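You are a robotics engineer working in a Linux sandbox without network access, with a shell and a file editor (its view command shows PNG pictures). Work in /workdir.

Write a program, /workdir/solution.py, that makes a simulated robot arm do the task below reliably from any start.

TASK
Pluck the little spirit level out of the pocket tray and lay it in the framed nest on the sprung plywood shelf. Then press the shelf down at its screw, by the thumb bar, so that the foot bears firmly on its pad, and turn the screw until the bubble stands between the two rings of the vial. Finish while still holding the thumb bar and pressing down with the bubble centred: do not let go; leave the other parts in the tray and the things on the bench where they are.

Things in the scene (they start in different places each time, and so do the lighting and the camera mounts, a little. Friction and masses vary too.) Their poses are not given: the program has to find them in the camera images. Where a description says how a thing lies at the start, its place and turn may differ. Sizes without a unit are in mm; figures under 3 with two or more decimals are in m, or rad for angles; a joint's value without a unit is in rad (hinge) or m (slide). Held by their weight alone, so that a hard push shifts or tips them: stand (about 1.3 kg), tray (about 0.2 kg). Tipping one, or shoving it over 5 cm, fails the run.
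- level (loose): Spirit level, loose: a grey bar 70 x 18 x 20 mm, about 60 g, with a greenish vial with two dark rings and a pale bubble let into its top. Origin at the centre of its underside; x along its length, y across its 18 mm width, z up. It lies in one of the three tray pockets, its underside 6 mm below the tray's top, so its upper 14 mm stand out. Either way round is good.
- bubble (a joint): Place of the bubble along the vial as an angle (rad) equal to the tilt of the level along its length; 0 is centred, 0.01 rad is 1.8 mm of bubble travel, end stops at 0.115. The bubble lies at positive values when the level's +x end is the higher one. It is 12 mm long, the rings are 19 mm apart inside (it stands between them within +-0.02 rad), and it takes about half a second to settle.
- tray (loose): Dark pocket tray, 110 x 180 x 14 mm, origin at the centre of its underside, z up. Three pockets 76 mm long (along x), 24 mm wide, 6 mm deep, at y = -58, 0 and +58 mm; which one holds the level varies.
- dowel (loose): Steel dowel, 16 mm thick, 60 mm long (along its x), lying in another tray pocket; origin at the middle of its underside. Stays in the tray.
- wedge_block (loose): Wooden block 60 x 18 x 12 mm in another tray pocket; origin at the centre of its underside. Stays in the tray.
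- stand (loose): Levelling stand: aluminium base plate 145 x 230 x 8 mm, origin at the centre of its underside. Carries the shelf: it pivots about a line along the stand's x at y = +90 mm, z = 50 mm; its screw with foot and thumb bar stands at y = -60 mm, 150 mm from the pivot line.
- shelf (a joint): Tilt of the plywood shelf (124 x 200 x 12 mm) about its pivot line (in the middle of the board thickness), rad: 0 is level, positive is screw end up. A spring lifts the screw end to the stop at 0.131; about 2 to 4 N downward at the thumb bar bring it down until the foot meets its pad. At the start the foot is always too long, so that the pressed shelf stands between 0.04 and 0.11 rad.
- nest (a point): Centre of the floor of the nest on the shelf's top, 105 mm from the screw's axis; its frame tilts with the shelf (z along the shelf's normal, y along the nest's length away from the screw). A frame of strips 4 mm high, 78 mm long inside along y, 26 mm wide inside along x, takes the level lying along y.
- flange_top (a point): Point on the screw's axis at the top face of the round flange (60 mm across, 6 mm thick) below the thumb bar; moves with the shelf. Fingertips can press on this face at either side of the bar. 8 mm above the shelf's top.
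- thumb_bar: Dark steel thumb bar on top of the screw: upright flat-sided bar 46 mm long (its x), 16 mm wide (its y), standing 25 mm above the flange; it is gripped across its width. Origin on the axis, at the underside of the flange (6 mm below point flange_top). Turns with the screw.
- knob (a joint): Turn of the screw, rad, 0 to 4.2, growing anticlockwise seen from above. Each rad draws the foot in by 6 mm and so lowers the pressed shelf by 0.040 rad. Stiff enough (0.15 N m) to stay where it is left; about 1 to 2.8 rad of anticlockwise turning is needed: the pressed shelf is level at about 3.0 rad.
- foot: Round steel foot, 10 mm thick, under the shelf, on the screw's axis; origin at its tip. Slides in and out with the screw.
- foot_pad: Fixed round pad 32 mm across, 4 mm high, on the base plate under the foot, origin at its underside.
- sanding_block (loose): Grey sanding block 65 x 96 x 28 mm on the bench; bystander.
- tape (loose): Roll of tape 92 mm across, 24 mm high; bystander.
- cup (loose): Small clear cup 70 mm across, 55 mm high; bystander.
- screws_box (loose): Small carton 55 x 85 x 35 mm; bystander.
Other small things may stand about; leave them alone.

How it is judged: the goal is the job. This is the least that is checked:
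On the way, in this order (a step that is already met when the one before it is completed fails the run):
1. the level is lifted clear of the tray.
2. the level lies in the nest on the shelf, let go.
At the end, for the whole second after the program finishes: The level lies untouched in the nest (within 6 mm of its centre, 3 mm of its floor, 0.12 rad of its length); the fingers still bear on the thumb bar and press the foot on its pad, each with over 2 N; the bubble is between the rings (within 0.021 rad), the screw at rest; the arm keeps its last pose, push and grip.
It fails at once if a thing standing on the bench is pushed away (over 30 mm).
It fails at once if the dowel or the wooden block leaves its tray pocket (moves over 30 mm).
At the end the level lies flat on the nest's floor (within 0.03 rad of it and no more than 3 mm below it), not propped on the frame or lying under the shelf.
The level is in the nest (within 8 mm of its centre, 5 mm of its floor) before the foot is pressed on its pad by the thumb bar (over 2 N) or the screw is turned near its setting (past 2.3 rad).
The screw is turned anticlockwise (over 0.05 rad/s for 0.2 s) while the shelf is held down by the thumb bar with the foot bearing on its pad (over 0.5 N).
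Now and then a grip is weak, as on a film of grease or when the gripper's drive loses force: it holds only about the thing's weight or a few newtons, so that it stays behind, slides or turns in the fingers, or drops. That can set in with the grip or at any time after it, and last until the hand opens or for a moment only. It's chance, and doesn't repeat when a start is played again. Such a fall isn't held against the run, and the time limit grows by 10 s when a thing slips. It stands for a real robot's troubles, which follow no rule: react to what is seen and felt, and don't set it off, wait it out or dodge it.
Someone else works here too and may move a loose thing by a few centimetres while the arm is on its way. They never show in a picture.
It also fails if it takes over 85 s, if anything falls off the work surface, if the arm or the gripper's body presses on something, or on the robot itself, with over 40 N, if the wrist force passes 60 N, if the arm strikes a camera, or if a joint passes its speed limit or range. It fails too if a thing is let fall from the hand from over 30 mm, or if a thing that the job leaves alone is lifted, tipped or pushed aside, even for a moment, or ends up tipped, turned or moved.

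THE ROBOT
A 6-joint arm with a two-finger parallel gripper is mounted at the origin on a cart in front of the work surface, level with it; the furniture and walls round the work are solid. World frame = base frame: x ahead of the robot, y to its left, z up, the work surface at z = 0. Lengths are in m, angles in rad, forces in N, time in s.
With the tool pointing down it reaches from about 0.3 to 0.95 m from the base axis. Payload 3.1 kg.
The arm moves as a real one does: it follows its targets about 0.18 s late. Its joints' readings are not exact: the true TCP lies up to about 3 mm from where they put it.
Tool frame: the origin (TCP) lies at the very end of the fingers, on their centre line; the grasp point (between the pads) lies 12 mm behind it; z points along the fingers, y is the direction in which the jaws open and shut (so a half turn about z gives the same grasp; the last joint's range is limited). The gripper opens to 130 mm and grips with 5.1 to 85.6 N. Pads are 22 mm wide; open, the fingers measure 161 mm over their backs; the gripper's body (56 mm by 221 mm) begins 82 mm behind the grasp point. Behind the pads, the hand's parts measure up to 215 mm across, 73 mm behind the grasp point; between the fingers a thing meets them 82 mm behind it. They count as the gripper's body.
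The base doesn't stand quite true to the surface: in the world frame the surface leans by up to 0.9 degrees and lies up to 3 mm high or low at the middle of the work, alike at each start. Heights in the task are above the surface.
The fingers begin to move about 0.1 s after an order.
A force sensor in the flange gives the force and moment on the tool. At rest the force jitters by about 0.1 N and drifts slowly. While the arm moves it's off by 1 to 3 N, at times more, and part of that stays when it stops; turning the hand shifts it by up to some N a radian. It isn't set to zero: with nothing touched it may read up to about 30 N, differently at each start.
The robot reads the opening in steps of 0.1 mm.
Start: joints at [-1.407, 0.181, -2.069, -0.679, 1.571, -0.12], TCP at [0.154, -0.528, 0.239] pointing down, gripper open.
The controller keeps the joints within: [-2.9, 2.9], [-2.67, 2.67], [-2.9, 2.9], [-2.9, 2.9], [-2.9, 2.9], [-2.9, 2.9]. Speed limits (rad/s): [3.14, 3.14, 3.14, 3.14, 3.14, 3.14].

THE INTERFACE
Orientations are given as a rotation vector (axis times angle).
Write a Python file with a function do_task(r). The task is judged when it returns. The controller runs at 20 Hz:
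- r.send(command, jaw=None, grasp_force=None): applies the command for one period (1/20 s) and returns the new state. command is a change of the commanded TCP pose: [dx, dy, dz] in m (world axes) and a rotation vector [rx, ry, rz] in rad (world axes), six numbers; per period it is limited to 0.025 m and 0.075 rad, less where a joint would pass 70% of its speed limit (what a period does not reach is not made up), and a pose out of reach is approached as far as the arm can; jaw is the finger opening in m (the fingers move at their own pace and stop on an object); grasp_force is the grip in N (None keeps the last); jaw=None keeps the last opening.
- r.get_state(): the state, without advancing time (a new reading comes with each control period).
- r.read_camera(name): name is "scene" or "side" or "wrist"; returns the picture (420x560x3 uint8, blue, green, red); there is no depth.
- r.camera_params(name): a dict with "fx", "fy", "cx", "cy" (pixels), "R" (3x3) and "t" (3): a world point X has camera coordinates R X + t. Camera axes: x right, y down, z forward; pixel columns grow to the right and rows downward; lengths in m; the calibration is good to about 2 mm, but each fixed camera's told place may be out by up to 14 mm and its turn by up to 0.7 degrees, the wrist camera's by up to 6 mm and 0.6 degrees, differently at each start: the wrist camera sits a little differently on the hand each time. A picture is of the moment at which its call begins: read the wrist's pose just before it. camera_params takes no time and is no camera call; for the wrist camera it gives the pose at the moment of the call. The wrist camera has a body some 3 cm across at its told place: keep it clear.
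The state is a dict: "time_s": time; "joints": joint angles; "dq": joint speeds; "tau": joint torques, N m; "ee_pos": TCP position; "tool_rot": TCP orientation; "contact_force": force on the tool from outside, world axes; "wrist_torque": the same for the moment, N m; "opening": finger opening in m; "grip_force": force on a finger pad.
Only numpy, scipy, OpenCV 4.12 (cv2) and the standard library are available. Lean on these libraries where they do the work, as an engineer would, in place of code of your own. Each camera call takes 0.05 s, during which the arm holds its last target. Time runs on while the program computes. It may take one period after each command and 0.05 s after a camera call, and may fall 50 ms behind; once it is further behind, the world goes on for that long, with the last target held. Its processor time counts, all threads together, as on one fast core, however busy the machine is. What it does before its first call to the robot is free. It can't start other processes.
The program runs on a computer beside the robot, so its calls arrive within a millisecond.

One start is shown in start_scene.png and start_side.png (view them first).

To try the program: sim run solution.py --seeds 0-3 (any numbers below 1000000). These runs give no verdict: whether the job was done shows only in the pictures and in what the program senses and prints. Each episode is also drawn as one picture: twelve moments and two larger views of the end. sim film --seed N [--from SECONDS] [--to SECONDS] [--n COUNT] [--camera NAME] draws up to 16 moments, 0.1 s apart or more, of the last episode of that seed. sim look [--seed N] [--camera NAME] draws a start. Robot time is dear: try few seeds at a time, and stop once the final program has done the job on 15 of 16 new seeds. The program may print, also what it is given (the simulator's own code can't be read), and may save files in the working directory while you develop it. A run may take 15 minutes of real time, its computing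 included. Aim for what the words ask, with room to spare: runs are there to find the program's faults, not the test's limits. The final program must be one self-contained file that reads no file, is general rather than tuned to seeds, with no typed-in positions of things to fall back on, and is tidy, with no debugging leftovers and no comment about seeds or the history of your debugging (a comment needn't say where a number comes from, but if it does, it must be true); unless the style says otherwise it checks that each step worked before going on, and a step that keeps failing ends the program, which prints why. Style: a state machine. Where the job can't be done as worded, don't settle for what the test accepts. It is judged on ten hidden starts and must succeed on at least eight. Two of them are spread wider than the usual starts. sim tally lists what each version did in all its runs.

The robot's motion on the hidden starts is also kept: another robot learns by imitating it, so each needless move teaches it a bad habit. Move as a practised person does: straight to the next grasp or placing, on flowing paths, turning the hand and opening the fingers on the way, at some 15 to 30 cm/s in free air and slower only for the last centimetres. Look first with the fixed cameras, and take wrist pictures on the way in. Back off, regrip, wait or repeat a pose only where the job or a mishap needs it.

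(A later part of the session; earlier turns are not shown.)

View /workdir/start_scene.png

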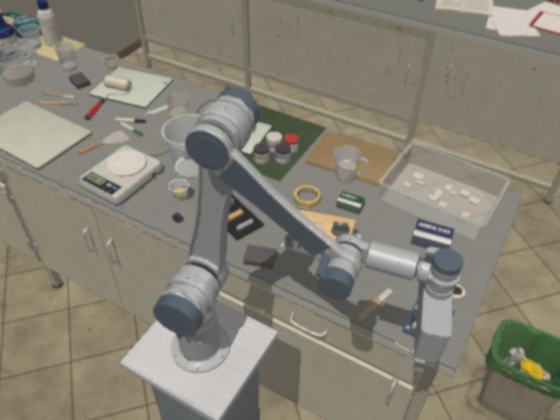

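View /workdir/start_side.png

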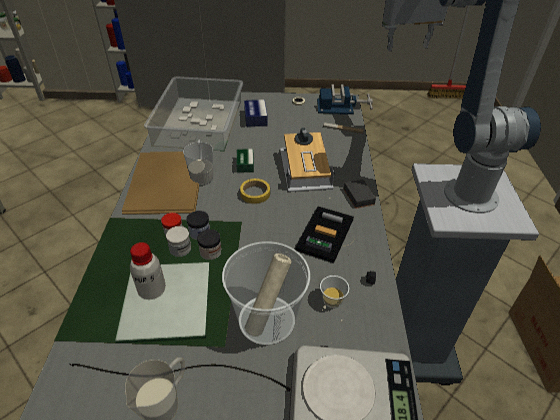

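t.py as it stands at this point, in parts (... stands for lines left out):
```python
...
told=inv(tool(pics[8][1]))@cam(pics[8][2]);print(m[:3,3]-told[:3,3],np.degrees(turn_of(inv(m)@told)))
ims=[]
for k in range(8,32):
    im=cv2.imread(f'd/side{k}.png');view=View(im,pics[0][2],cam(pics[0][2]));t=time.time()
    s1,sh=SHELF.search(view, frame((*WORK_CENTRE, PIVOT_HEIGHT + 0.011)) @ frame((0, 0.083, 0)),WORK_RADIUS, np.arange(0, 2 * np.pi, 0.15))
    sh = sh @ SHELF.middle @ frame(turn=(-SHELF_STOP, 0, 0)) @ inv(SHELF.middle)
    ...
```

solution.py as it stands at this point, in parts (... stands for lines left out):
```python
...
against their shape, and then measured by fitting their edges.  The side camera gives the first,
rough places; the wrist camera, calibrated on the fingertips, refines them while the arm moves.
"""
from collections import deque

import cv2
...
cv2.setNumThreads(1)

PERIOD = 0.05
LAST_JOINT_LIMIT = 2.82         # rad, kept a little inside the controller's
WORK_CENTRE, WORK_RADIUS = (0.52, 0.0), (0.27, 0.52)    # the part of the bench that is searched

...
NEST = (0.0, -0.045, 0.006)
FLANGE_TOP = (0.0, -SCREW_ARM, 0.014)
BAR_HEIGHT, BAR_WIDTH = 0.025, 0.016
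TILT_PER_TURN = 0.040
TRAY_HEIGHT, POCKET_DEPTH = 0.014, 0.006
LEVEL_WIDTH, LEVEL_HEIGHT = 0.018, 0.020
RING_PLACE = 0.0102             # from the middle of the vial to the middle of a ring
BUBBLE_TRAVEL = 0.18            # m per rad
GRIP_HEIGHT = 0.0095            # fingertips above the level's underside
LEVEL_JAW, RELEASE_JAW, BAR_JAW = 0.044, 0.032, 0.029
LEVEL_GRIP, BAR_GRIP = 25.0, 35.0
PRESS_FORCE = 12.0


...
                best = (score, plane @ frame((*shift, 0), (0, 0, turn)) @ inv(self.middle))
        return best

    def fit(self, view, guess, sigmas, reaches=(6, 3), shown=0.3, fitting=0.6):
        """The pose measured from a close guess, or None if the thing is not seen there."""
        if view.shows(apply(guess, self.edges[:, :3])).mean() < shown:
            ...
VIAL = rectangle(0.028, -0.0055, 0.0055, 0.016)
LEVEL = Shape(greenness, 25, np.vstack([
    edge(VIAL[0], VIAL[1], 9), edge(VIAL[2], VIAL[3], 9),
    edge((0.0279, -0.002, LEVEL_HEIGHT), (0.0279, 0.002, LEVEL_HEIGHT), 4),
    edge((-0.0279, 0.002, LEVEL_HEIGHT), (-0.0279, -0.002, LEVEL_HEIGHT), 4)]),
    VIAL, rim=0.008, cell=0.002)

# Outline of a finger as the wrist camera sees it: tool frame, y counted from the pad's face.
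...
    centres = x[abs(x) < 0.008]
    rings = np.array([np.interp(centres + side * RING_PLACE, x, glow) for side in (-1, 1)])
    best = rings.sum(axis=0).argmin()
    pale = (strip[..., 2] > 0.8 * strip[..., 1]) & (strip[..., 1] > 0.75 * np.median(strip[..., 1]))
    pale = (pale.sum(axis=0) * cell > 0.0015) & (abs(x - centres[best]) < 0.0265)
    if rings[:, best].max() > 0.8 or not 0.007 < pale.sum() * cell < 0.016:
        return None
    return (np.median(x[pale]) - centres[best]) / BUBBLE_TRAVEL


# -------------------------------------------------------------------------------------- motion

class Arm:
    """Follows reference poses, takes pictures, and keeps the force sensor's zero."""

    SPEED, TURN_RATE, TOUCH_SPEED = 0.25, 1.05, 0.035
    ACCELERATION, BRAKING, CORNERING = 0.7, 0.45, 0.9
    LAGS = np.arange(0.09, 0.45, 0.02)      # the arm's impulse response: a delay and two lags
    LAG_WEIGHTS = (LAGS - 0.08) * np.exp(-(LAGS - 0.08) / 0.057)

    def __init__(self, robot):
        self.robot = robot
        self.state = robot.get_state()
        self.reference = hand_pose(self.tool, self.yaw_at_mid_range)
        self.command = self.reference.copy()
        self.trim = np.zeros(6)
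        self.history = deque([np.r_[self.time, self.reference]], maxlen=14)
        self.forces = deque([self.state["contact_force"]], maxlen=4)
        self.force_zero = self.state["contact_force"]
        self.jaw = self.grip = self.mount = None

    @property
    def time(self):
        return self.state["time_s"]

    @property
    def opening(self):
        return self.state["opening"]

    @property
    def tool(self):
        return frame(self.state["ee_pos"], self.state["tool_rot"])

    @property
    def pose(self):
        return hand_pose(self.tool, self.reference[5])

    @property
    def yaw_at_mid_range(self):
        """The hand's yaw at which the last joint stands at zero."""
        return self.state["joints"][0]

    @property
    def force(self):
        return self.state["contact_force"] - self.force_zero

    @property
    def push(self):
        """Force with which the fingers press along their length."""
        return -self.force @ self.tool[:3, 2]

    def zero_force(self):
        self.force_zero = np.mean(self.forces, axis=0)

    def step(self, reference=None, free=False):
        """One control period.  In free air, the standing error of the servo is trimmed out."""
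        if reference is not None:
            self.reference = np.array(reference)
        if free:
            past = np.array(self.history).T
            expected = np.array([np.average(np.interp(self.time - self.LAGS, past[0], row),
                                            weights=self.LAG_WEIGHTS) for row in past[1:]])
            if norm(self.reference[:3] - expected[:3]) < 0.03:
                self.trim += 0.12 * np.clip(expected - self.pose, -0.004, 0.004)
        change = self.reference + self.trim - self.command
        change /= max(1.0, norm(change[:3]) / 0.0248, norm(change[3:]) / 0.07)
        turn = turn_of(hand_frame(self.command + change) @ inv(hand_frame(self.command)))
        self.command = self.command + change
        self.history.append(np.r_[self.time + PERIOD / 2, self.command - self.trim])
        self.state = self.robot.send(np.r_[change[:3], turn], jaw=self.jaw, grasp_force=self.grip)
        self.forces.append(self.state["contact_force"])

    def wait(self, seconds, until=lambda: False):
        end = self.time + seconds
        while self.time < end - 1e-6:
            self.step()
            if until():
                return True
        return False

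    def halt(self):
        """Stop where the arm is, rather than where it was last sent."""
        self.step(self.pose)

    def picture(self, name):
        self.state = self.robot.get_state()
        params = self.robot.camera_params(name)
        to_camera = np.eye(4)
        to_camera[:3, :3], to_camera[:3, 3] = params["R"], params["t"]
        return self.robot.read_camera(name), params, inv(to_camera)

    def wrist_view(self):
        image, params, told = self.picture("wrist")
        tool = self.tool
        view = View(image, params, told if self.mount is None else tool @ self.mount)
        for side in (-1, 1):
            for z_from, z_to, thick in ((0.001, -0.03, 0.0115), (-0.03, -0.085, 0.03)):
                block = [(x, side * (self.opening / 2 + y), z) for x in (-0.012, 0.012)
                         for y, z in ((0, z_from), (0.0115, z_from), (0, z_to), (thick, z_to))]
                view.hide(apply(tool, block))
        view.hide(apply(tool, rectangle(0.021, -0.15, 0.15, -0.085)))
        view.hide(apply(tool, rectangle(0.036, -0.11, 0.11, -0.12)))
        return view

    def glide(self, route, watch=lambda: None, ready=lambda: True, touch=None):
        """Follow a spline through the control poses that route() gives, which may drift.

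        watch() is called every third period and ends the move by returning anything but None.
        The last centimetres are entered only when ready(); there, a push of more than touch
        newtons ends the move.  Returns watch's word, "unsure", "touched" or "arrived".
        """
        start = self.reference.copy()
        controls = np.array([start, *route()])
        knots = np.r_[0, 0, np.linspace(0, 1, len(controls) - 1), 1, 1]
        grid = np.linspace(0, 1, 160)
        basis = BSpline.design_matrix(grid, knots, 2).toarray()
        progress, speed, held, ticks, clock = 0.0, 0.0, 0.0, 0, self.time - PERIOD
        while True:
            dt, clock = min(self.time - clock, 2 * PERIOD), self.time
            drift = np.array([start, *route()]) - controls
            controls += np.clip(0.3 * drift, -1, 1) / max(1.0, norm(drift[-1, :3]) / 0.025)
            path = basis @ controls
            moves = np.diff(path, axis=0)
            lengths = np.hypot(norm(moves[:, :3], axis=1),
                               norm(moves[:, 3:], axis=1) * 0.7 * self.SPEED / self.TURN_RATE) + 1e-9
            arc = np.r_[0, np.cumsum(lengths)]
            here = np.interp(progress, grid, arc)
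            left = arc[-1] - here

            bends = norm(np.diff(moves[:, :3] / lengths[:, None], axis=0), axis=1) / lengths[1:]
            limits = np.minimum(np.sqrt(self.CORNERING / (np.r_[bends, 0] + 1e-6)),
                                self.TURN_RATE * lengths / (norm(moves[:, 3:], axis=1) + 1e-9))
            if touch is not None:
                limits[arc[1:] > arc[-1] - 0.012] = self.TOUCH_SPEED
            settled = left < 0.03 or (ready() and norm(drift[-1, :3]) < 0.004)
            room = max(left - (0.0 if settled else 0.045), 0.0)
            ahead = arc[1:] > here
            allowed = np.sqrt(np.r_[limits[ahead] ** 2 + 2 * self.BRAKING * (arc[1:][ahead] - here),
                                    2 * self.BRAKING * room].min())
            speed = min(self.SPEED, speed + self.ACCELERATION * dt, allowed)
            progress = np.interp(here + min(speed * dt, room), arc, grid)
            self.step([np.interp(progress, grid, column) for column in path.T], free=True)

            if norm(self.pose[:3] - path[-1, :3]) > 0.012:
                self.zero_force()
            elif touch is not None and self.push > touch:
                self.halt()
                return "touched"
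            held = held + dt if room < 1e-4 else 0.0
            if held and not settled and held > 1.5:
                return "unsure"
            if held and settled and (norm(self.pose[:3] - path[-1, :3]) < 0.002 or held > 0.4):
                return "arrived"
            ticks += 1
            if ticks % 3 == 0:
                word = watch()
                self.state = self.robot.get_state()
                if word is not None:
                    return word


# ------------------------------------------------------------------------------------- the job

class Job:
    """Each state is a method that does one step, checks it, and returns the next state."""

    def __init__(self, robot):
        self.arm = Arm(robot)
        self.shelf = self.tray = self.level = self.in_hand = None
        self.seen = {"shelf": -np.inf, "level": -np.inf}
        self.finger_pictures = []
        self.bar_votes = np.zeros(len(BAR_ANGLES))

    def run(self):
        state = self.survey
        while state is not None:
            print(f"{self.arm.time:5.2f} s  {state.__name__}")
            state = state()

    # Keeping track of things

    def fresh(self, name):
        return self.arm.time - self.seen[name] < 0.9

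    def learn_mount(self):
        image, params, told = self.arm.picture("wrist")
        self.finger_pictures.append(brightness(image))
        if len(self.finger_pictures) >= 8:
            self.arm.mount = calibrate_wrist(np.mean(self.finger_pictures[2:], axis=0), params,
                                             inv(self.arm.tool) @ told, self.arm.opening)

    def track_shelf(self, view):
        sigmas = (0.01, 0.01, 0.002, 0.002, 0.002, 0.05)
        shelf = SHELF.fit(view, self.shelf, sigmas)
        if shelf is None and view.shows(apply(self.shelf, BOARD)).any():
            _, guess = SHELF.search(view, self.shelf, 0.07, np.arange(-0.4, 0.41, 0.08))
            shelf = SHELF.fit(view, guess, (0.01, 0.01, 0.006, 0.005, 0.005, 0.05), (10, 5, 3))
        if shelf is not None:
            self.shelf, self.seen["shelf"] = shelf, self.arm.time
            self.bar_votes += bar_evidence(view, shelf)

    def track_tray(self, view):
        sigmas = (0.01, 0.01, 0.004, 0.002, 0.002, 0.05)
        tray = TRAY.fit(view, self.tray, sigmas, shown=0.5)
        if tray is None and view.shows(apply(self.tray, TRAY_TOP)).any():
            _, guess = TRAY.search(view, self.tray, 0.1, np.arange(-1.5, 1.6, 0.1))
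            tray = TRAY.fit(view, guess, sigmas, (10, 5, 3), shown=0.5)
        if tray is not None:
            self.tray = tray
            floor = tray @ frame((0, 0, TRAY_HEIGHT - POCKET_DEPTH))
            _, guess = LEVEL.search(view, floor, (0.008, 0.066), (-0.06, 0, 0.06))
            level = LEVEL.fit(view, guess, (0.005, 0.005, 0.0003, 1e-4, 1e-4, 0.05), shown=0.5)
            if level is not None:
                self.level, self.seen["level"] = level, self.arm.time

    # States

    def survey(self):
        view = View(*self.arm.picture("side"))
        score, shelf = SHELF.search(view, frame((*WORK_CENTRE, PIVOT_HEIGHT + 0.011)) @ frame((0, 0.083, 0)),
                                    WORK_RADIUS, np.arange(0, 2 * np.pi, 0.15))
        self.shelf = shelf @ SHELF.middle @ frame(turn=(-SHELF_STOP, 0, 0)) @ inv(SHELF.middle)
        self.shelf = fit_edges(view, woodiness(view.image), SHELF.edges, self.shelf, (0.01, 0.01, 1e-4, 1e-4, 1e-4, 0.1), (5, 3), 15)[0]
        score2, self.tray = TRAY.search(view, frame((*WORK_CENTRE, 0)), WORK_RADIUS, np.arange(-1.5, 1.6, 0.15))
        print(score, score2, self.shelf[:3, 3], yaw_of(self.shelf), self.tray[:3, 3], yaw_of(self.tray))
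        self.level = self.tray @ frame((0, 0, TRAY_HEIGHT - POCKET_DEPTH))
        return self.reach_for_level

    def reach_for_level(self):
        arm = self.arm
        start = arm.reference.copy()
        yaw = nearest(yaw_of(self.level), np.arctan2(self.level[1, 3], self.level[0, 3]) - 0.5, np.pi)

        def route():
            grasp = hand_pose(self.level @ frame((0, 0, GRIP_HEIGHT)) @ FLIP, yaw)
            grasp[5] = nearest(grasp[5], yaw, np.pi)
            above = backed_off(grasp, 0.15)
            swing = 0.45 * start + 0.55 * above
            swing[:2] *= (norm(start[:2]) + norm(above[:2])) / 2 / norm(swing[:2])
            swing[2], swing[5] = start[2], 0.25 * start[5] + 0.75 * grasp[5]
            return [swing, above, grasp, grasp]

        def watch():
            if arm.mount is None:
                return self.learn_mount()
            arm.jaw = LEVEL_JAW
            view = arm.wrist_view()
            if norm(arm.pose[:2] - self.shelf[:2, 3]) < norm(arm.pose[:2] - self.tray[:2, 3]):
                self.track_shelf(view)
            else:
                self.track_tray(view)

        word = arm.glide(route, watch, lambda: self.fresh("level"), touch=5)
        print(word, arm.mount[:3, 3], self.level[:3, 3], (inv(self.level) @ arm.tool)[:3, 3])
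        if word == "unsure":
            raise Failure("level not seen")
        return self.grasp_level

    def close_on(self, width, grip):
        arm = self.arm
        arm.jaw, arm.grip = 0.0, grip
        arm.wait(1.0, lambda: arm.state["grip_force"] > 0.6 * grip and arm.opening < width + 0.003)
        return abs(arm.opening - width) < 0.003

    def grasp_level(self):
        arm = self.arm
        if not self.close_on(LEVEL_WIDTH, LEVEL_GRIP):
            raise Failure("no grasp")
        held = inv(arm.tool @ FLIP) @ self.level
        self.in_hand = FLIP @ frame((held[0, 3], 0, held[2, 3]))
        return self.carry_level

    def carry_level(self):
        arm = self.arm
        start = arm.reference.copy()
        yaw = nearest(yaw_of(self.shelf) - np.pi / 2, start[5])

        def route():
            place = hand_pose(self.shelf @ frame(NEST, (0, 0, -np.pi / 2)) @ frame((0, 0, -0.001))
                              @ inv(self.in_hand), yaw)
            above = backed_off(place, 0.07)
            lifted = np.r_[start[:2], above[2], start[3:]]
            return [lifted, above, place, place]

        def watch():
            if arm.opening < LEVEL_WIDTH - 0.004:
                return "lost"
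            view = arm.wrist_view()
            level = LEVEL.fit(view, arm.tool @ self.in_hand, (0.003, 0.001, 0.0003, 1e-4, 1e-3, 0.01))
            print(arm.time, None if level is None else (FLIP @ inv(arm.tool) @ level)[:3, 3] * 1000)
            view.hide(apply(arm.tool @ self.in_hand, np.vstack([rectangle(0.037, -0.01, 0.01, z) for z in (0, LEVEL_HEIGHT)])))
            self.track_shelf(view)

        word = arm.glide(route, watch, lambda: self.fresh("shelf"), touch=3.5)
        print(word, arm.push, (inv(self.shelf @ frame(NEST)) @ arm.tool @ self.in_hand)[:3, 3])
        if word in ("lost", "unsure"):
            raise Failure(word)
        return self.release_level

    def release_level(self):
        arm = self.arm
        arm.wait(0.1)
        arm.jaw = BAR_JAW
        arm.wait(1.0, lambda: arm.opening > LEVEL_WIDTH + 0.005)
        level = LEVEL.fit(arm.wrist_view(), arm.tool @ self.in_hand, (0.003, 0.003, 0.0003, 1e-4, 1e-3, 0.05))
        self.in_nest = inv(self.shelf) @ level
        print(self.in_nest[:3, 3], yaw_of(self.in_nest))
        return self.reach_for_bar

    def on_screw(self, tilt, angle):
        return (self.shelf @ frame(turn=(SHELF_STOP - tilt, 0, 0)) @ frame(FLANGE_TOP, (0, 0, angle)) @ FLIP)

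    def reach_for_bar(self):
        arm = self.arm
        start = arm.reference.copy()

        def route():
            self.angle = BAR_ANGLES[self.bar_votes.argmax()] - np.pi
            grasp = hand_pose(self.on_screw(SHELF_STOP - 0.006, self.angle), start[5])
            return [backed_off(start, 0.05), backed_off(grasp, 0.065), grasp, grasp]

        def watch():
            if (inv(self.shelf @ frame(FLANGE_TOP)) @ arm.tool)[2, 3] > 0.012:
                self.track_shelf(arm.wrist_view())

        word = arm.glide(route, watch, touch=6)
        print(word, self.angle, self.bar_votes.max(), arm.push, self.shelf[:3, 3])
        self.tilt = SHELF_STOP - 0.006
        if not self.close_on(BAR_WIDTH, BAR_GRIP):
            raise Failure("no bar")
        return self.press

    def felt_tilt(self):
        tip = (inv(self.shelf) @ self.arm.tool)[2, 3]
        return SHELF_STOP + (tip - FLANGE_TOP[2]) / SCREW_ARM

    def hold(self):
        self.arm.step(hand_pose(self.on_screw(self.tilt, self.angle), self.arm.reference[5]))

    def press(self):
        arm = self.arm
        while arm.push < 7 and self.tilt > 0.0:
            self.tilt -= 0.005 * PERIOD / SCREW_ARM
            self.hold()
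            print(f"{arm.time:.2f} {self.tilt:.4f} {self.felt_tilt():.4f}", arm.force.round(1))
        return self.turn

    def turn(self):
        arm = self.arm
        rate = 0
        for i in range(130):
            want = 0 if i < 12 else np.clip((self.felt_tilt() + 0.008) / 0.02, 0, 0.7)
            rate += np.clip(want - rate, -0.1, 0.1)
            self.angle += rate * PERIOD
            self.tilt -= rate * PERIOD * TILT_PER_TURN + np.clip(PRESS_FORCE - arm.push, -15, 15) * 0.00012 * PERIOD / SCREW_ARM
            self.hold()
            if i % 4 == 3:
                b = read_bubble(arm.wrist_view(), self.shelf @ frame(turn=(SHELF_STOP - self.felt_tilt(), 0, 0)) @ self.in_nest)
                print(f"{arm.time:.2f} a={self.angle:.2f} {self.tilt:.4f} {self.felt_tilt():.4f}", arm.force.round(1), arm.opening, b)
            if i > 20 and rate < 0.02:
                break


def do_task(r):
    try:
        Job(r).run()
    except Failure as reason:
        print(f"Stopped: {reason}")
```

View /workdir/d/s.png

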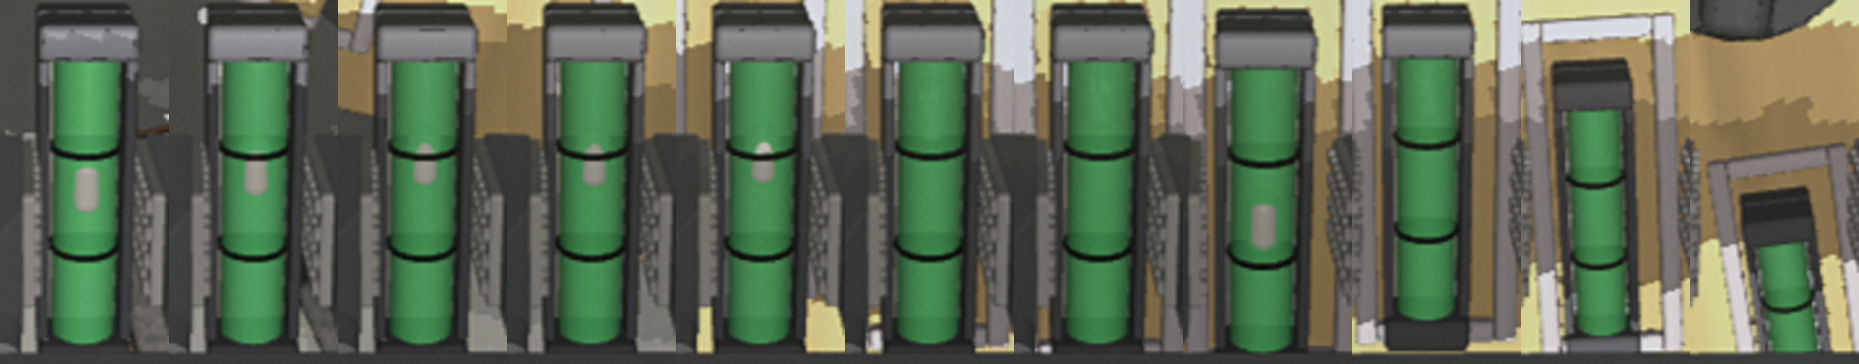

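```bash
cd /workdir; cat >> lev.py <<'E'
def lev2(v,o):
    P,T=lev(np.r_[v[:4],l[4:]],o);R=Ro.from_euler('z',v[3]).as_matrix();e=np.linspace(-.0015,.0015,3)
    Q=np.vstack([np.c_[0*e+v[4],e,0*e+v[5]],np.c_[0*e-v[4],e,0*e+v[5]]]);U=np.array([[0,-1,0]]*3+[[0,1,0]]*3)
    return np.vstack([P,Q@R.T+v[:3]]),np.vstack([T,U@R.T])
import re
src=open('lev.py').read()
v=np.r_[l[:4],.011,0]
def run2(idx,mod,v,chan,th):
    for w in(2,2):
        M=[meas(chan(pics[i][3].astype(np.float32)),cam(pics[i],c)[0],*mod(v,cam(pics[i],c)[1]),w,th) for i in idx]
        one=lambda v,i,m:((cam(pics[i],c)[0](mod(v,cam(pics[i],c)[1])[0])-m[0])*m[1]).sum(1)[m[2]]
        r=least_squares(lambda v:np.concatenate([one(v,i,m) for i,m in zip(idx,M)]),v,loss='cauchy',f_scale=.5,x_scale=.001);v=r.x
    print('RING',v*1000)
run2([12]+idx[:-1],lev2,v,lambda f:f[...,1]-np.maximum(f[...,0],f[...,2]),10)
E
python3 lev.py | grep RING
python3 - <<'E'
s=open('solution.py').read()
head=s[:s.index('# -------------------------------------------------------------------------------------- motion')]
head=head.replace("LAST_JOINT_LIMIT = 2.82         # rad, kept a little inside the controller's","LAST_JOINT_LIMIT = 2.8          # rad, kept a little inside the controller's")
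head=head.replace("TILT_PER_TURN = 0.040\n","TILT_PER_TURN = 0.040\nLEVEL_KNOB = 3.0                # turn of the screw at which the pressed shelf is about level\n")
head=head.replace("PRESS_FORCE = 12.0","PRESS_FORCE = 14.0\nBUBBLE_TOLERANCE = 0.007\nTIME_LIMIT = 80.0\nMAX_VISITS = 6                  # a step begun more often than this keeps failing")
head=head.replace("fitting=0.6","fitting=0.7").replace("> 0.75 * np.median","> 0.6 * np.median").replace("0.007 < pale.sum()","0.005 < pale.sum()")
head=head.replace('''    edge((0.0279, -0.002, LEVEL_HEIGHT), (0.0279, 0.002, LEVEL_HEIGHT), 4),
    edge((-0.0279, 0.002, LEVEL_HEIGHT), (-0.0279, -0.002, LEVEL_HEIGHT), 4)]),
''','''    *(edge((x, -y, LEVEL_HEIGHT), (x, y, LEVEL_HEIGHT), 3)      # the ends and the rings
      for x, y in ((0.0279, 0.002), (-0.0279, -0.002), (0.0113, -0.002), (-0.0113, 0.002)))]),
''')
head=head.replace("from collections import deque","from collections import Counter, deque")
tail='''# -------------------------------------------------------------------------------------- motion

class Arm:
    """Follows reference poses, takes pictures, and keeps the force sensor's zero."""

    SPEED, TURN_RATE, TOUCH_SPEED = 0.26, 1.0, 0.03
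    ACCELERATION, BRAKING, CORNERING = 0.7, 0.45, 0.9
    LAGS = np.arange(0.085, 0.5, 0.01)      # the arm's impulse response: a delay and two lags
    LAG_WEIGHTS = (LAGS - 0.083) * np.exp(-(LAGS - 0.083) / 0.057)

    def __init__(self, robot):
        self.robot = robot
        self.state = robot.get_state()
        self.reference = hand_pose(self.tool, self.state["joints"][0] - self.state["joints"][5])
        self.command = self.reference.copy()
        self.trim = np.zeros(6)
        self.history = deque([np.r_[self.time, self.reference]], maxlen=12)
        self.force_zero = self.state["contact_force"]
        self.jaw = self.grip = self.mount = None

    @property
    def time(self):
        return self.state["time_s"]

    @property
    def opening(self):
        return self.state["opening"]

    @property
    def tool(self):
        return frame(self.state["ee_pos"], self.state["tool_rot"])

    @property
    def pose(self):
        return hand_pose(self.tool, self.reference[5])

    @property
    def force(self):
        return self.state["contact_force"] - self.force_zero

    @property
    def push(self):
        """Force with which the fingers press along their length."""
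        return -self.force @ self.tool[:3, 2]

    def middle_yaw(self, place):
        """The hand's yaw at which the last joint would stand at zero above a place."""
        here = self.state["ee_pos"]
        return (self.state["joints"][0] + np.arctan2(place[1], place[0])
                - np.arctan2(here[1], here[0]))

    def step(self, reference=None, free=False):
        """One control period.  In free air, the standing error of the servo is trimmed out."""
        if reference is not None:
            self.reference = np.array(reference)
        if free:
            past = np.array(self.history)
            sent = past[np.maximum(np.searchsorted(past[:, 0], self.time - self.LAGS) - 1, 0), 1:]
            expected = np.average(sent, axis=0, weights=self.LAG_WEIGHTS)
            self.trim += 0.06 * np.clip(expected - self.pose, -0.003, 0.003)
        change = self.reference + self.trim - self.command
        change /= max(1.0, norm(change[:3]) / 0.0248, norm(change[3:]) / 0.074)
        turn = turn_of(hand_frame(self.command + change) @ inv(hand_frame(self.command)))
        self.command = self.command + change
        self.history.append(np.r_[self.time, self.command - self.trim])
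        self.state = self.robot.send(np.r_[change[:3], turn], jaw=self.jaw, grasp_force=self.grip)

    def wait(self, seconds, until=lambda: False):
        end = self.time + seconds
        while self.time < end - 1e-6:
            self.step()
            if until():
                return True
        return False

    def close_on(self, width, grip):
        """Close the fingers; true if they hold something of this width firmly."""
        self.jaw, self.grip = 0.0, grip
        firm = self.wait(0.8, lambda: self.state["grip_force"] > 0.7 * grip
                         and self.opening < width + 0.002)
        return firm and self.opening > width - 0.003

    def open_to(self, jaw):
        """Open the fingers, and return once they are most of the way there."""
        enough = self.opening + 0.45 * (jaw - self.opening)
        self.jaw = jaw
        self.wait(0.8, lambda: self.opening > enough)

    def picture(self, name):
        """A picture, the camera's parameters, and its told pose; the state is of that moment."""
        self.state = self.robot.get_state()
        params = self.robot.camera_params(name)
        to_camera = np.eye(4)
        to_camera[:3, :3], to_camera[:3, 3] = params["R"], params["t"]
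        return self.robot.read_camera(name), params, inv(to_camera)

    def wrist_view(self):
        """A wrist picture with the fingers, their slides and the gripper's body masked."""
        image, params, _ = self.picture("wrist")
        tool, half = self.tool, self.opening / 2
        view = View(image, params, tool @ self.mount)
        for side in (-1, 1):
            tip, knee, root, slide = (
                rectangle(x, side * half, side * (half + thick), z) for x, thick, z in
                ((0.012, 0.012, 0.001), (0.012, 0.012, -0.028), (0.013, 0.03, -0.075),
                 (0.021, 0.08, -0.085)))
            for block in ((tip, knee), (knee, root), (slide, slide - (0, 0, 0.035))):
                view.hide(apply(tool, np.vstack(block)))
        view.hide(apply(tool, rectangle(0.036, -0.11, 0.11, -0.12)))
        return view

    def glide(self, route, watch=lambda: None, ready=lambda: True, touch=None, creep=0.010):
        """Follow a spline through the control poses that route() gives, which may drift.

        watch() may take a picture every third period, and ends the move by returning a word.
        The last centimetres are entered only when ready().  With touch given, the last stretch
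        (creep) is slow, and a push of that many newtons there ends the move.
        Returns watch's word, "arrived", "touched", "blocked" or "unsure".
        """
        start = self.reference.copy()
        controls = np.array([start, *route()])
        knots = np.r_[0, 0, np.linspace(0, 1, len(controls) - 1), 1, 1]
        grid = np.linspace(0, 1, 160)
        basis = BSpline.design_matrix(grid, knots, 2).toarray()
        self.force_zero = self.state["contact_force"]
        progress = speed = waited = 0.0
        for tick in itertools.count():
            dt = PERIOD * (1.0 if tick % 3 == 1 else 1.5)   # a picture's period is shared out
            drift = np.array([start, *route()]) - controls
            controls += 0.35 * drift / max(1.0, norm(drift[-1, :3]) / 0.025, abs(drift[-1, 5]) / 0.12)
            path = basis @ controls
            arc, limits = self.speed_limits(path)
            if touch is not None:
                limits[arc[1:] > arc[-1] - creep] = self.TOUCH_SPEED
            here = np.interp(progress, grid, arc)
            left, ahead = arc[-1] - here, arc[1:] > here
            settled = left < 0.03 or (ready() and norm(drift[-1, :3]) < 0.005
                                      and abs(drift[-1, 5]) < 0.08)
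            room = max(left - (0.0 if settled else 0.045), 0.0)
            allowed = np.r_[limits[ahead] ** 2 + 2 * self.BRAKING * (arc[1:][ahead] - here),
                            2 * self.BRAKING * room].min() ** 0.5
            speed = min(self.SPEED, speed + self.ACCELERATION * dt, allowed)
            progress = np.interp(here + min(speed * dt, room), arc, grid)
            self.step([np.interp(progress, grid, column) for column in path.T], free=True)

            gap = norm(self.pose[:3] - path[-1, :3])
            near = touch is not None and gap < creep + 0.002
            if (near and self.push > touch) or (tick > 4 and norm(self.force) > 16):
                self.step(self.pose)
                return "touched" if near else "blocked"
            if not near:
                self.force_zero = self.force_zero + 0.25 * self.force
            waited = waited + dt if room < 1e-4 else 0.0
            if waited and settled and (gap < 0.002 or waited > 0.4):
                return "arrived"
            if waited > 1.2:
                return "unsure"
            if tick % 3 == 2:
                word = watch()
                self.state = self.robot.get_state()
                if word is not None:
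                    return word

    def speed_limits(self, path):
        """Length along a path (turning counts too), and the speed that each piece allows."""
        moves = np.diff(path, axis=0)
        turns = norm(moves[:, 3:], axis=1) + 1e-9
        lengths = np.hypot(norm(moves[:, :3], axis=1), 0.7 * turns * self.SPEED / self.TURN_RATE)
        bends = norm(np.diff(moves[:, :3] / lengths[:, None], axis=0), axis=1) / lengths[1:]
        return (np.r_[0, np.cumsum(lengths)],
                np.minimum(np.sqrt(self.CORNERING / (np.r_[bends, 0] + 1e-6)),
                           self.TURN_RATE * lengths / turns))


# ------------------------------------------------------------------------------------- the job

class Job:
    """Each state is a method that does one step, checks it, and returns the next state."""

    def __init__(self, robot):
        self.arm = Arm(robot)
        self.shelf = self.tray = self.level = None      # world poses; the shelf's is at its stop
        self.in_hand = self.on_shelf = None             # the level's pose in those frames
        self.in_pocket = True
        self.seen = {"shelf": -np.inf, "level": -np.inf}
        self.finger_pictures = []
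        self.bar_votes = np.zeros(len(BAR_ANGLES))
        self.knob = self.tilt = None                    # the screw and shelf as the hand leads them
        self.reversed_grip = False

    def run(self):
        state, visits = self.survey, Counter()
        while state is not None:
            name = state.__name__
            visits[name] += 1
            if visits[name] > MAX_VISITS:
                raise Failure(f"step {name} keeps failing")
            if self.arm.time > TIME_LIMIT:
                raise Failure(f"out of time at step {name}")
            self.say(name)
            state = state()

    def say(self, text):
        print(f"{self.arm.time:5.2f} s  {text}")

    # ---- keeping track of things

    def fresh(self, name):
        return self.arm.time - self.seen[name] < 0.7

    def learn_mount(self):
        """Average pictures taken on the move: the scene blurs and the fingers stay sharp."""
        image, params, told = self.arm.picture("wrist")
        self.finger_pictures.append(brightness(image))
        if len(self.finger_pictures) >= 9:
            self.arm.mount = calibrate_wrist(np.mean(self.finger_pictures[2:], axis=0), params,
                                             inv(self.arm.tool) @ told, self.arm.opening)
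        if self.arm.mount is None and len(self.finger_pictures) > 20:
            raise Failure("the fingers cannot be made out in the wrist picture")

    def track_shelf(self, view, radius=0.07):
        shelf = SHELF.fit(view, self.shelf, (0.01, 0.01, 0.002, 0.002, 0.002, 0.05))
        if shelf is None and view.shows(apply(self.shelf, BOARD)).any():
            upright = self.shelf @ frame(turn=(SHELF_STOP, 0, 0))
            _, guess = SHELF.search(view, self.shelf, radius, np.arange(-0.48, 0.5, 0.08))
            moved = inv(upright) @ guess
            guess = upright @ frame((*moved[:2, 3], 0), (0, 0, yaw_of(moved))) @ inv(upright) @ self.shelf
            shelf = SHELF.fit(view, guess, (0.01, 0.01, 0.004, 0.004, 0.004, 0.05), (10, 5, 3))
        if shelf is not None:
            self.shelf, self.seen["shelf"] = shelf, self.arm.time
            self.bar_votes += bar_evidence(view, shelf)

    def pocket_floor(self):
        return self.tray @ frame((0, 0, TRAY_HEIGHT - POCKET_DEPTH))

    def track_level_in_tray(self, view):
        """The tray's outline gives the level's height, and the vial its place and turn."""
        sigmas = (0.01, 0.01, 0.004, 0.002, 0.002, 0.05)
        tray = TRAY.fit(view, self.tray, sigmas, shown=0.45)
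        if tray is None and view.shows(apply(self.tray, TRAY_TOP)).any():
            _, guess = TRAY.search(view, self.tray, 0.08, np.arange(-1.5, 1.6, 0.1))
            tray = TRAY.fit(view, guess, sigmas, (10, 5, 3), shown=0.45)
        if tray is not None:
            self.level = tray @ inv(self.tray) @ self.level
            self.tray = tray
            _, guess = LEVEL.search(view, self.pocket_floor(), (0.008, 0.066), (-0.06, 0, 0.06))
        else:
            guess = self.level
        level = LEVEL.fit(view, guess, (0.005, 0.005, 0.0003, 1e-4, 1e-4, 0.05), (5, 3), shown=0.6)
        if level is not None:
            self.level, self.seen["level"] = level, self.arm.time

    def support(self, point):
        """A frame on the surface below a point: the shelf, the tray or the bench."""
        for body, top in ((self.shelf, BOARD), (self.tray, TRAY_TOP)):
            local = apply(inv(body), point)
            if (local[:2] > top[0, :2]).all() and (local[:2] < top[2, :2]).all():
                return body @ frame((*local[:2], top[0, 2] - 0.003 * (body is self.tray)))
        return self.tray @ frame((*apply(inv(self.tray), point)[:2], 0))

    def track_loose_level(self, view, radius):
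        """Find the level, vial up, wherever it has come to lie."""
        last = self.level[:3, 3]
        planes = [self.tray @ frame((*apply(inv(self.tray), last)[:2], 0.004)),
                  self.shelf @ frame((*apply(inv(self.shelf), last)[:2], NEST[2]))]
        if self.fresh("level"):
            planes = [self.level]
        for _, guess in sorted((LEVEL.search(view, plane, radius, np.arange(-1.5, 1.6, 0.12))
                                for plane in planes), key=lambda match: -match[0]):
            level = LEVEL.fit(view, guess, (0.01, 0.01, 0.01, 1e-4, 0.01, 0.1), (6, 4, 2), 0.7, 0.8)
            if level is not None:
                below = self.support(level[:3, 3])
                rest = inv(below) @ level
                guess = below @ frame((0, 0, rest[2, 3] if rest[2, 3] > 0.006 else 0),
                                      (0, 0, yaw_of(rest)))
                level = LEVEL.fit(view, guess, (0.01, 0.01, 0.001, 1e-4, 0.01, 0.1), (5, 3), 0.7, 0.8)
            if level is not None:
                self.level, self.seen["level"] = level, self.arm.time
                return True
        return False

    def level_in_nest(self):
        place = inv(frame(NEST)) @ self.on_shelf
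        return (abs(place[0, 3]) < 0.0042 and abs(place[1, 3]) < 0.0045
                and abs(nearest(yaw_of(place) - np.pi / 2, 0, np.pi)) < 0.1)

    # ---- states: the level

    def survey(self):
        """Rough places from the side camera."""
        view = View(*self.arm.picture("side"))
        bench = frame((*WORK_CENTRE, 0))
        flat = bench @ frame((0, 0, PIVOT_HEIGHT + SHELF_STOP * SCREW_ARM / 2)) @ inv(SHELF.middle) \\
            @ frame((0, 0, BOARD[0, 2]))
        _, flat = SHELF.search(view, flat, WORK_RADIUS, np.arange(0, np.pi, 0.15))
        fits = [fit_edges(view, woodiness(view.image), SHELF.edges,
                          flat @ SHELF.middle @ frame(turn=(0, 0, way))
                          @ frame(turn=(-SHELF_STOP, 0, 0)) @ inv(SHELF.middle),
                          (0.01, 0.01, 1e-4, 1e-4, 1e-4, 0.1), (6, 4, 3), 15) for way in (0, np.pi)]
        self.shelf, _, shelf_fits = max(fits, key=lambda fit: fit[2])
        tray_match, self.tray = TRAY.search(view, bench, WORK_RADIUS, np.arange(-1.5, 1.6, 0.15))
        level_match, self.level = LEVEL.search(view, self.pocket_floor(), (0.04, 0.09),
                                               np.arange(-1.5, 1.6, 0.15))
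        print(shelf_fits, tray_match, level_match, self.level[:3, 3], yaw_of(self.level))
        if level_match < 0.2:
            self.level = self.pocket_floor()
        if shelf_fits < 0.5 or tray_match < 0.12:
            self.say("the stand or the tray is not to be seen")
            return self.survey
        return self.reach_for_level

    def reach_for_level(self):
        arm = self.arm
        start = arm.reference.copy()
        first = arm.mount is None
        yaw = arm.middle_yaw(self.level[:3, 3]) - 0.2 if first else start[5]

        def route():
            nonlocal yaw
            grasp = hand_pose(self.level @ frame((0, 0, GRIP_HEIGHT)) @ FLIP, yaw)
            yaw = grasp[5] = nearest(grasp[5], yaw, np.pi)
            if abs(yaw - arm.middle_yaw(grasp)) > LAST_JOINT_LIMIT - 0.2:
                yaw = grasp[5] = nearest(yaw, arm.middle_yaw(grasp), np.pi)
            if not first:
                above = backed_off(grasp, np.clip(start[2] - grasp[2], 0.03, 0.1))
                return [above, grasp, grasp]
            above = backed_off(grasp, 0.15)
            swing = 0.45 * start + 0.55 * above     # the arm swings about its base
            swing[:2] *= 0.47 * (norm(start[:2]) + norm(above[:2])) / norm(swing[:2])
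            swing[2], swing[5] = start[2], 0.25 * start[5] + 0.75 * grasp[5]
            return [swing, above, grasp, grasp]

        def watch():
            if arm.mount is None:
                self.learn_mount()
                return
            arm.jaw = LEVEL_JAW
            view = arm.wrist_view()
            if not self.in_pocket:
                self.track_loose_level(view, 0.04)
                return
            if view.shows(apply(self.shelf, FLANGE)).all():
                self.track_shelf(view)
            self.track_level_in_tray(view)

        word = arm.glide(route, watch, lambda: self.fresh("level"), touch=4)
        print(word, arm.mount[:3, 3], self.level[:3, 3], (inv(self.level) @ arm.tool)[:3, 3])
        if word == "touched":
            arm.step(backed_off(arm.pose, 0.001))
        if word in ("arrived", "touched") and (inv(self.level) @ arm.tool)[2, 3] < 0.015:
            return self.grasp_level
        self.say(f"did not get to the level ({word})")
        return self.look_for_level

    def look_for_level(self):
        """Rise until the wrist camera sees the level, near where it was last known to be."""
        arm = self.arm
        arm.jaw = LEVEL_JAW
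        self.in_pocket, self.seen["level"] = False, -np.inf
        last = self.level[:3, 3]
        for height, shift in ((0.16, 0), (0.26, 0), (0.26, 0.15), (0.26, -0.15)):
            start = arm.reference.copy()
            ahead = np.array([np.cos(start[5]), np.sin(start[5])])
            post = np.r_[last[:2] + (shift - 0.02) * ahead, max(height, start[2]), 0, 0, start[5]]
            rise = np.r_[start[:2], max(0.14, start[2]), start[3:]]

            def watch():
                return "found" if self.track_loose_level(arm.wrist_view(), 0.12) else None

            if arm.glide(lambda: [rise, post], watch) == "found" or watch():
                return self.reach_for_level
        raise Failure("the level is nowhere to be seen with its vial up")

    def grasp_level(self):
        arm = self.arm
        if not arm.close_on(LEVEL_WIDTH, LEVEL_GRIP):
            self.say(f"no firm hold: {arm.state['grip_force']:.0f} N at {arm.opening * 1000:.0f} mm")
            weak = abs(arm.opening - LEVEL_WIDTH) < 0.002
            arm.open_to(LEVEL_JAW)
            return self.grasp_level if weak else self.look_for_level
        held = inv(arm.tool @ FLIP) @ self.level
        self.in_hand = FLIP @ frame((held[0, 3], 0, held[2, 3]))
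        return self.carry_level

    def carry_level(self):
        arm = self.arm
        start, grasped, slipped = arm.reference.copy(), self.in_hand, False
        yaw = nearest(yaw_of(self.shelf) - np.pi / 2, arm.middle_yaw(self.shelf[:3, 3]))
        body = np.vstack([rectangle(0.037, -0.010, 0.010, z) for z in (0, LEVEL_HEIGHT)])

        def route():
            place = hand_pose(self.shelf @ frame(NEST, (0, 0, -np.pi / 2)) @ inv(self.in_hand), yaw)
            far = min(norm(place[:2] - start[:2]) / 0.1, 1.0)
            above = backed_off(place, 0.03 + 0.03 * far)
            lifted = np.r_[start[:2], max(above[2] - 0.02 * far, start[2] + 0.02), start[3:]]
            return [lifted, above, place, place]

        def watch():
            nonlocal slipped
            view = arm.wrist_view()
            if arm.opening < LEVEL_WIDTH - 0.003:
                return "lost"
            self.level = arm.tool @ self.in_hand
            level = LEVEL.fit(view, arm.tool @ grasped, (0.002, 0.001, 0.0002, 1e-4, 1e-3, 0.01),
                              (4, 2), fitting=0.85)
            if level is None or abs((inv(arm.tool @ grasped) @ level)[0, 3]) > 0.0015:
                level = LEVEL.fit(view, self.level, (0.001, 0.001, 0.003, 1e-4, 0.05, 0.01), (7, 4, 2))
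                slipped = True
                print("slip", arm.time, arm.state["grip_force"], None if level is None else ((FLIP @ inv(arm.tool) @ level)[:3, 3] * 1000, turn_of(FLIP @ inv(arm.tool) @ level)))
            if level is not None:
                self.in_hand = inv(arm.tool) @ level
            view.hide(apply(arm.tool @ self.in_hand, body))
            self.track_shelf(view)

        word = arm.glide(route, watch, lambda: self.fresh("shelf"), touch=3.0)
        print(word, arm.push, (inv(self.shelf @ frame(NEST)) @ arm.tool @ self.in_hand)[:3, 3])
        if word == "lost":
            self.say("the level has slipped from the fingers")
            return self.look_for_level
        if word == "unsure":
            return self.look_for_stand
        if word == "blocked":
            return self.carry_level
        return self.release_level

    def look_for_stand(self):
        """Rise until the wrist camera sees the shelf, then go on carrying."""
        arm = self.arm
        start = arm.reference.copy()
        post = np.r_[apply(self.shelf, NEST)[:2], 0.27, 0, 0, start[5]]

        def watch():
            self.track_shelf(arm.wrist_view(), 0.15)
            return "found" if self.fresh("shelf") else None

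        if arm.glide(lambda: [backed_off(start, 0.05), post], watch) != "found":
            raise Failure("the stand is not where it was, nor near there")
        return self.carry_level

    def release_level(self):
        arm = self.arm
        arm.wait(0.05)
        self.level = arm.tool @ self.in_hand
        arm.open_to(BAR_JAW)
        self.on_shelf = inv(self.shelf) @ self.level
        return self.reach_for_bar

    # ---- states: the screw

    def shelf_at(self, tilt):
        return self.shelf @ frame(turn=(SHELF_STOP - tilt, 0, 0))

    def bar_pose(self, yaw_near):
        """The hand on the flange.  Unless reversed, its camera sees the vial near the setting."""
        angle = self.knob - (0 if self.reversed_grip else np.pi)
        return hand_pose(self.shelf_at(self.tilt) @ frame(FLANGE_TOP, (0, 0, angle)) @ FLIP, yaw_near)

    def felt_tilt(self):
        """The shelf's tilt as the height of the fingertips tells it."""
        return SHELF_STOP + ((inv(self.shelf) @ self.arm.tool)[2, 3] - FLANGE_TOP[2]) / SCREW_ARM

    def reach_for_bar(self):
        """Cross to the thumb bar, checking on the way up that the level lies in the nest."""
        arm = self.arm
        start = arm.reference.copy()
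        checked = self.knob is not None
        self.tilt = SHELF_STOP - 0.008
        middle = arm.middle_yaw(apply(self.shelf, FLANGE_TOP))
        final_yaw = nearest(yaw_of(self.shelf) + LEVEL_KNOB - np.pi, middle)

        def route():
            self.knob = nearest(BAR_ANGLES[self.bar_votes.argmax()], self.knob or 1.3, np.pi)
            yaw = final_yaw - (LEVEL_KNOB - self.knob)
            self.reversed_grip = middle - yaw > LAST_JOINT_LIMIT - (0.1 if self.reversed_grip else 0)
            grasp = self.bar_pose(yaw + np.pi * self.reversed_grip)
            return [backed_off(start, 0.05), backed_off(grasp, 0.065), grasp, grasp]

        def watch():
            nonlocal checked
            view = arm.wrist_view()
            if (inv(self.shelf @ frame(FLANGE_TOP)) @ arm.tool)[2, 3] > 0.012:
                self.track_shelf(view)
            if not checked:
                checked = True
                level = LEVEL.fit(view, self.shelf @ self.on_shelf,
                                  (0.003, 0.003, 0.0003, 1e-4, 1e-3, 0.05), (7, 3))
                if level is not None:
                    self.level, self.on_shelf = level, inv(self.shelf) @ level
                    print(self.on_shelf[:3, 3], yaw_of(self.on_shelf))
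                if level is None or not self.level_in_nest():
                    return "astray"

        word = arm.glide(route, watch, lambda: self.fresh("shelf"), touch=7)
        print(word, self.knob, self.bar_votes.max(), arm.push, self.shelf[:3, 3])
        if word == "astray":
            self.say("the level does not lie in the nest")
            self.knob = None
            return self.look_for_level
        if word in ("arrived", "touched"):
            return self.grasp_bar
        self.say(f"did not get to the thumb bar ({word})")
        return self.reach_for_bar

    def grasp_bar(self):
        arm = self.arm
        if arm.close_on(BAR_WIDTH, BAR_GRIP):
            return self.press_shelf
        self.say(f"no firm hold: {arm.state['grip_force']:.0f} N at {arm.opening * 1000:.0f} mm")
        weak = arm.opening > BAR_WIDTH - 0.003
        arm.open_to(BAR_JAW)
        return self.grasp_bar if weak else self.reach_for_bar

    def lead(self, lowering, turning=0.0):
        """One period of leading the bar down (m) and round (rad), yielding to side forces."""
        arm = self.arm
        self.knob += turning
        self.tilt -= lowering / SCREW_ARM + turning * TILT_PER_TURN
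        side = arm.force - arm.tool[:3, 2] * (arm.force @ arm.tool[:3, 2])
        self.shelf = frame(side * max(1 - 7.0 / max(norm(side), 1e-6), 0) * 8e-6) @ self.shelf
        arm.step(self.bar_pose(arm.reference[5]))

    def bear_down(self, turning=0.0):
        self.lead(np.clip(PRESS_FORCE - self.arm.push, -20, 15) * 7e-6, turning)

    def press_shelf(self):
        """Lower the shelf against its spring until the foot is felt on its pad."""
        arm = self.arm
        expected = (LEVEL_KNOB - self.knob) * TILT_PER_TURN
        while arm.push < 7.5:
            if self.tilt < -0.045:
                raise Failure("the foot does not meet its pad")
            self.lead(PERIOD * np.clip((self.tilt - expected - 0.01) * 0.4, 0.005, 0.014))
        for _ in range(4):
            self.bear_down()
        print(expected, self.felt_tilt(), arm.force)
        return self.turn_screw

    def grip_is_weak(self):
        return self.arm.state["grip_force"] < 0.4 * BAR_GRIP or self.arm.opening > BAR_WIDTH + 0.0015

    def see_bubble(self):
        """The bubble's angle, positive when the screw end is high, or None if out of view."""
        along = frame((*self.on_shelf[:2, 3], NEST[2]),
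                      (0, 0, nearest(yaw_of(self.on_shelf), -np.pi / 2, np.pi)))
        view = self.arm.wrist_view()
        return read_bubble(view, self.shelf_at(self.felt_tilt()) @ along)

    def turn_screw(self):
        """Turn towards the nominal setting, and on the bubble's word once it is in view."""
        arm = self.arm
        goal = self.knob + 1.0 if self.reversed_grip else LEVEL_KNOB
        rate, rested, readings, deadline = 0.0, arm.time, [], arm.time + 14
        knobs = deque([self.knob], maxlen=8)
        for tick in itertools.count():
            wanted = np.clip(3.5 * (goal - self.knob), -0.4, 0.85) if arm.push > 6 else 0.0
            rate += np.clip(wanted - rate, -0.25, 0.15)
            self.bear_down(rate * PERIOD)
            knobs.append(self.knob)
            if self.grip_is_weak():
                return self.renew_grip
            if arm.state["joints"][5] < -LAST_JOINT_LIMIT + 0.15 or (
                    self.reversed_grip and goal - self.knob < 0.05):
                return self.change_grip
            if arm.time > deadline:
                raise Failure("the bubble does not come to rest between the rings")
            if abs(rate) > 0.04:
                rested = arm.time
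            if tick % 3 or (abs(goal - self.knob) > 0.35 and not readings):
                continue
            bubble = self.see_bubble()
            print(f"{arm.time:.2f} k={self.knob:.2f} {self.felt_tilt():.4f}", arm.force.round(1), bubble)
            still = arm.time - rested > 0.45
            if bubble is not None:
                readings.append(bubble)
                if still and abs(bubble) < BUBBLE_TOLERANCE and arm.push > 0.7 * PRESS_FORCE:
                    self.say(f"done: bubble at {bubble:+.3f} rad, pressing with {arm.push:.0f} N")
                    return None
                setting = knobs[0] + bubble / TILT_PER_TURN
                if abs(setting - goal) > (0.1 if still else 0.2):
                    goal = setting
            elif still:
                if self.felt_tilt() < -0.018:
                    raise Failure("the shelf feels level, but the bubble cannot be seen")
                goal += 0.12        # the gripper's body still hides the vial

    def renew_grip(self):
        """The bar is turning in the fingers: open them, still bearing on the flange."""
        self.say(f"weak grip: {self.arm.state['grip_force']:.0f} N")
        self.arm.open_to(max(BAR_JAW - 0.003, self.arm.opening + 0.004))
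        return self.grasp_bar

    def change_grip(self):
        """The wrist cannot turn the rest of the way with this grip: let go and take another."""
        self.arm.wait(0.2)
        self.arm.open_to(BAR_JAW)
        self.bar_votes = np.cos(2 * (BAR_ANGLES - self.knob))
        return self.reach_for_bar


def do_task(r):
    try:
        Job(r).run()
    except Failure as reason:
        print(f"Stopped: {reason}")
'''
head=head.replace('from collections','import itertools\nfrom collections')
open('solution.py','w').write(head+tail)
E
sed -i "s/in_nest=getattr(job,'in_nest',None)/on_shelf=job.on_shelf/" rec.txt
cat > t.py <<'E'
from solution import *
import pickle,time
np.set_printoptions(precision=3,suppress=True,linewidth=200)
log,pics=pickle.load(open('d/e0.pkl','rb'))
class F:
    def get_state(s):return pics[0][1]
    def camera_params(s,n):return pics[0][2]
    def read_camera(s,n):return im
for k in range(8,32):
    im=cv2.imread(f'd/side{k}.png');j=Job(F());t=time.time();j.survey();print('   ',k,round(time.time()-t,3),round(yaw_of(j.shelf),2),j.shelf[:3,3],(inv(j.tray)@j.level)[:2,3])
E
python3 t.py
```

```text
RING [ 433.7034  150.0841   27.6854 -353.8993   11.1636   -0.1725]
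0.9032258064516129 0.2748560905456543 0.25588446855545044 [0.537 0.237 0.008] -0.15000000000000172
    8 0.046 0.26 [ 0.488 -0.13   0.047] [0.006 0.008]
0.8629032258064516 0.4591236114501953 0.3807448744773865 [0.578 0.18  0.008] 0.449999999999998
    9 0.038 0.21 [ 0.61  -0.18   0.047] [0.002 0.066]
0.8145161290322581 0.4394129812717438 0.3152565360069275 [0.5   0.092 0.008] -1.7763568394002505e-15
    10 0.038 -0.22 [ 0.599 -0.09   0.052] [0.    0.002]
0.8951612903225806 0.3551834225654602 0.3543145954608917 [0.507 0.154 0.008] -0.7500000000000013
    11 0.041 -0.31 [ 0.669 -0.099  0.053] [0.004 0.064]
0.9112903225806451 0.5015194416046143 0.4516831636428833 [0.417 0.259 0.008] 0.29999999999999805
    12 0.038 -0.19 [ 0.586 -0.005  0.052] [-0.002  0.004]
0.9032258064516129 0.5497782230377197 0.37308430671691895 [0.373 0.197 0.008] -1.7763568394002505e-15
    13 0.035 -0.11 [ 0.634 -0.034  0.046] [-0.002 -0.058]
0.8064516129032258 0.511919379234314 0.3604413866996765 [0.446 0.288 0.008] 0.449999999999998
    14 0.037 0.29 [ 0.487 -0.047  0.051] [ 0.    -0.002]
0.9032258064516129 0.5573472380638123 0.41683506965637207 [0.487 0.074 0.008] -1.7763568394002505e-15
    15 0.038 -0.24 [ 0.669 -0.011  0.053] [0.002 0.004]
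0.8951612903225806 0.36031126976013184 0.1370789110660553 [0.509 0.268 0.008] -1.6500000000000008
    16 0.038 -0.04 [ 0.667 -0.149  0.046] [-0.  0.]
0.8467741935483871 0.4920560419559479 0.40956276655197144 [0.463 0.26  0.008] 0.1499999999999981
    17 0.04 -0.03 [ 0.661 -0.164  0.047] [-0.002  0.066]
0.8629032258064516 0.40741974115371704 0.32778725028038025 [0.536 0.244 0.008] 0.29999999999999805
    18 0.039 -0.24 [ 0.498 -0.164  0.054] [0.002 0.004]
0.8629032258064516 0.5703808069229126 0.3960413932800293 [0.531 0.205 0.008] -1.7763568394002505e-15
    19 0.04 -0.27 [ 0.528 -0.086  0.052] [-0.004  0.06 ]
0.8548387096774194 0.4826490879058838 0.32433003187179565 [0.576 0.126 0.008] 0.1499999999999981
    20 0.042 0.05 [ 0.63  -0.168  0.046] [-0.004  0.066]
0.7983870967741935 0.5470854640007019 0.4806465208530426 [0.513 0.199 0.008] -0.15000000000000172
    21 0.038 -0.21 [ 0.715 -0.092  0.052] [0.004 0.06 ]
0.8870967741935484 0.3600756525993347 0.15053021907806396 [0.545 0.309 0.008] -1.7763568394002505e-15
    22 0.041 0.16 [ 0.589 -0.062  0.047] [0. 0.]
0.9112903225806451 0.570720911026001 0.45835837721824646 [0.478 0.287 0.008] -0.3000000000000016
    23 0.04 -0.23 [0.575 0.07  0.052] [0.   0.06]
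0.9032258064516129 0.574863076210022 0.3994879126548767 [0.509 0.123 0.008] 0.1499999999999981
    24 0.041 0.08 [ 0.551 -0.003  0.047] [ 0.    -0.058]
0.8306451612903226 0.3775293231010437 0.09272611886262894 [0.5   0.143 0.008] -1.6500000000000008
    25 0.041 -0.02 [ 0.498 -0.081  0.047] [-0.  0.]
0.8709677419354839 0.5777953863143921 0.3810567855834961 [0.462 0.34  0.008] -0.15000000000000172
    26 0.04 0.18 [ 0.484 -0.061  0.047] [0.002 0.066]
0.8709677419354839 0.3919662535190582 0.19627144932746887 [0.536 0.309 0.008] -0.3000000000000016
    27 0.04 -0.09 [ 0.635 -0.054  0.046] [0. 0.]
0.8790322580645161 0.5779581665992737 0.3199322521686554 [0.616 0.079 0.008] 0.1499999999999981
    28 0.04 -0.31 [ 0.627 -0.19   0.053] [-0.002 -0.056]
0.9032258064516129 0.37547895312309265 0.3502141833305359 [0.415 0.257 0.008] 0.449999999999998
    29 0.041 -0.13 [ 0.521 -0.072  0.053] [-0.004  0.004]
0.8870967741935484 0.4250114858150482 0.2949681878089905 [0.497 0.17  0.008] -0.3000000000000016
    30 0.043 0.1 [ 0.433 -0.108  0.047] [ 0.002 -0.052]
0.8064516129032258 0.527592658996582 0.4338959753513336 [0.542 0.093 0.008] -1.7763568394002505e-15
    31 0.041 0.01 [ 0.659 -0.096  0.047] [ 0.002 -0.002]
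```

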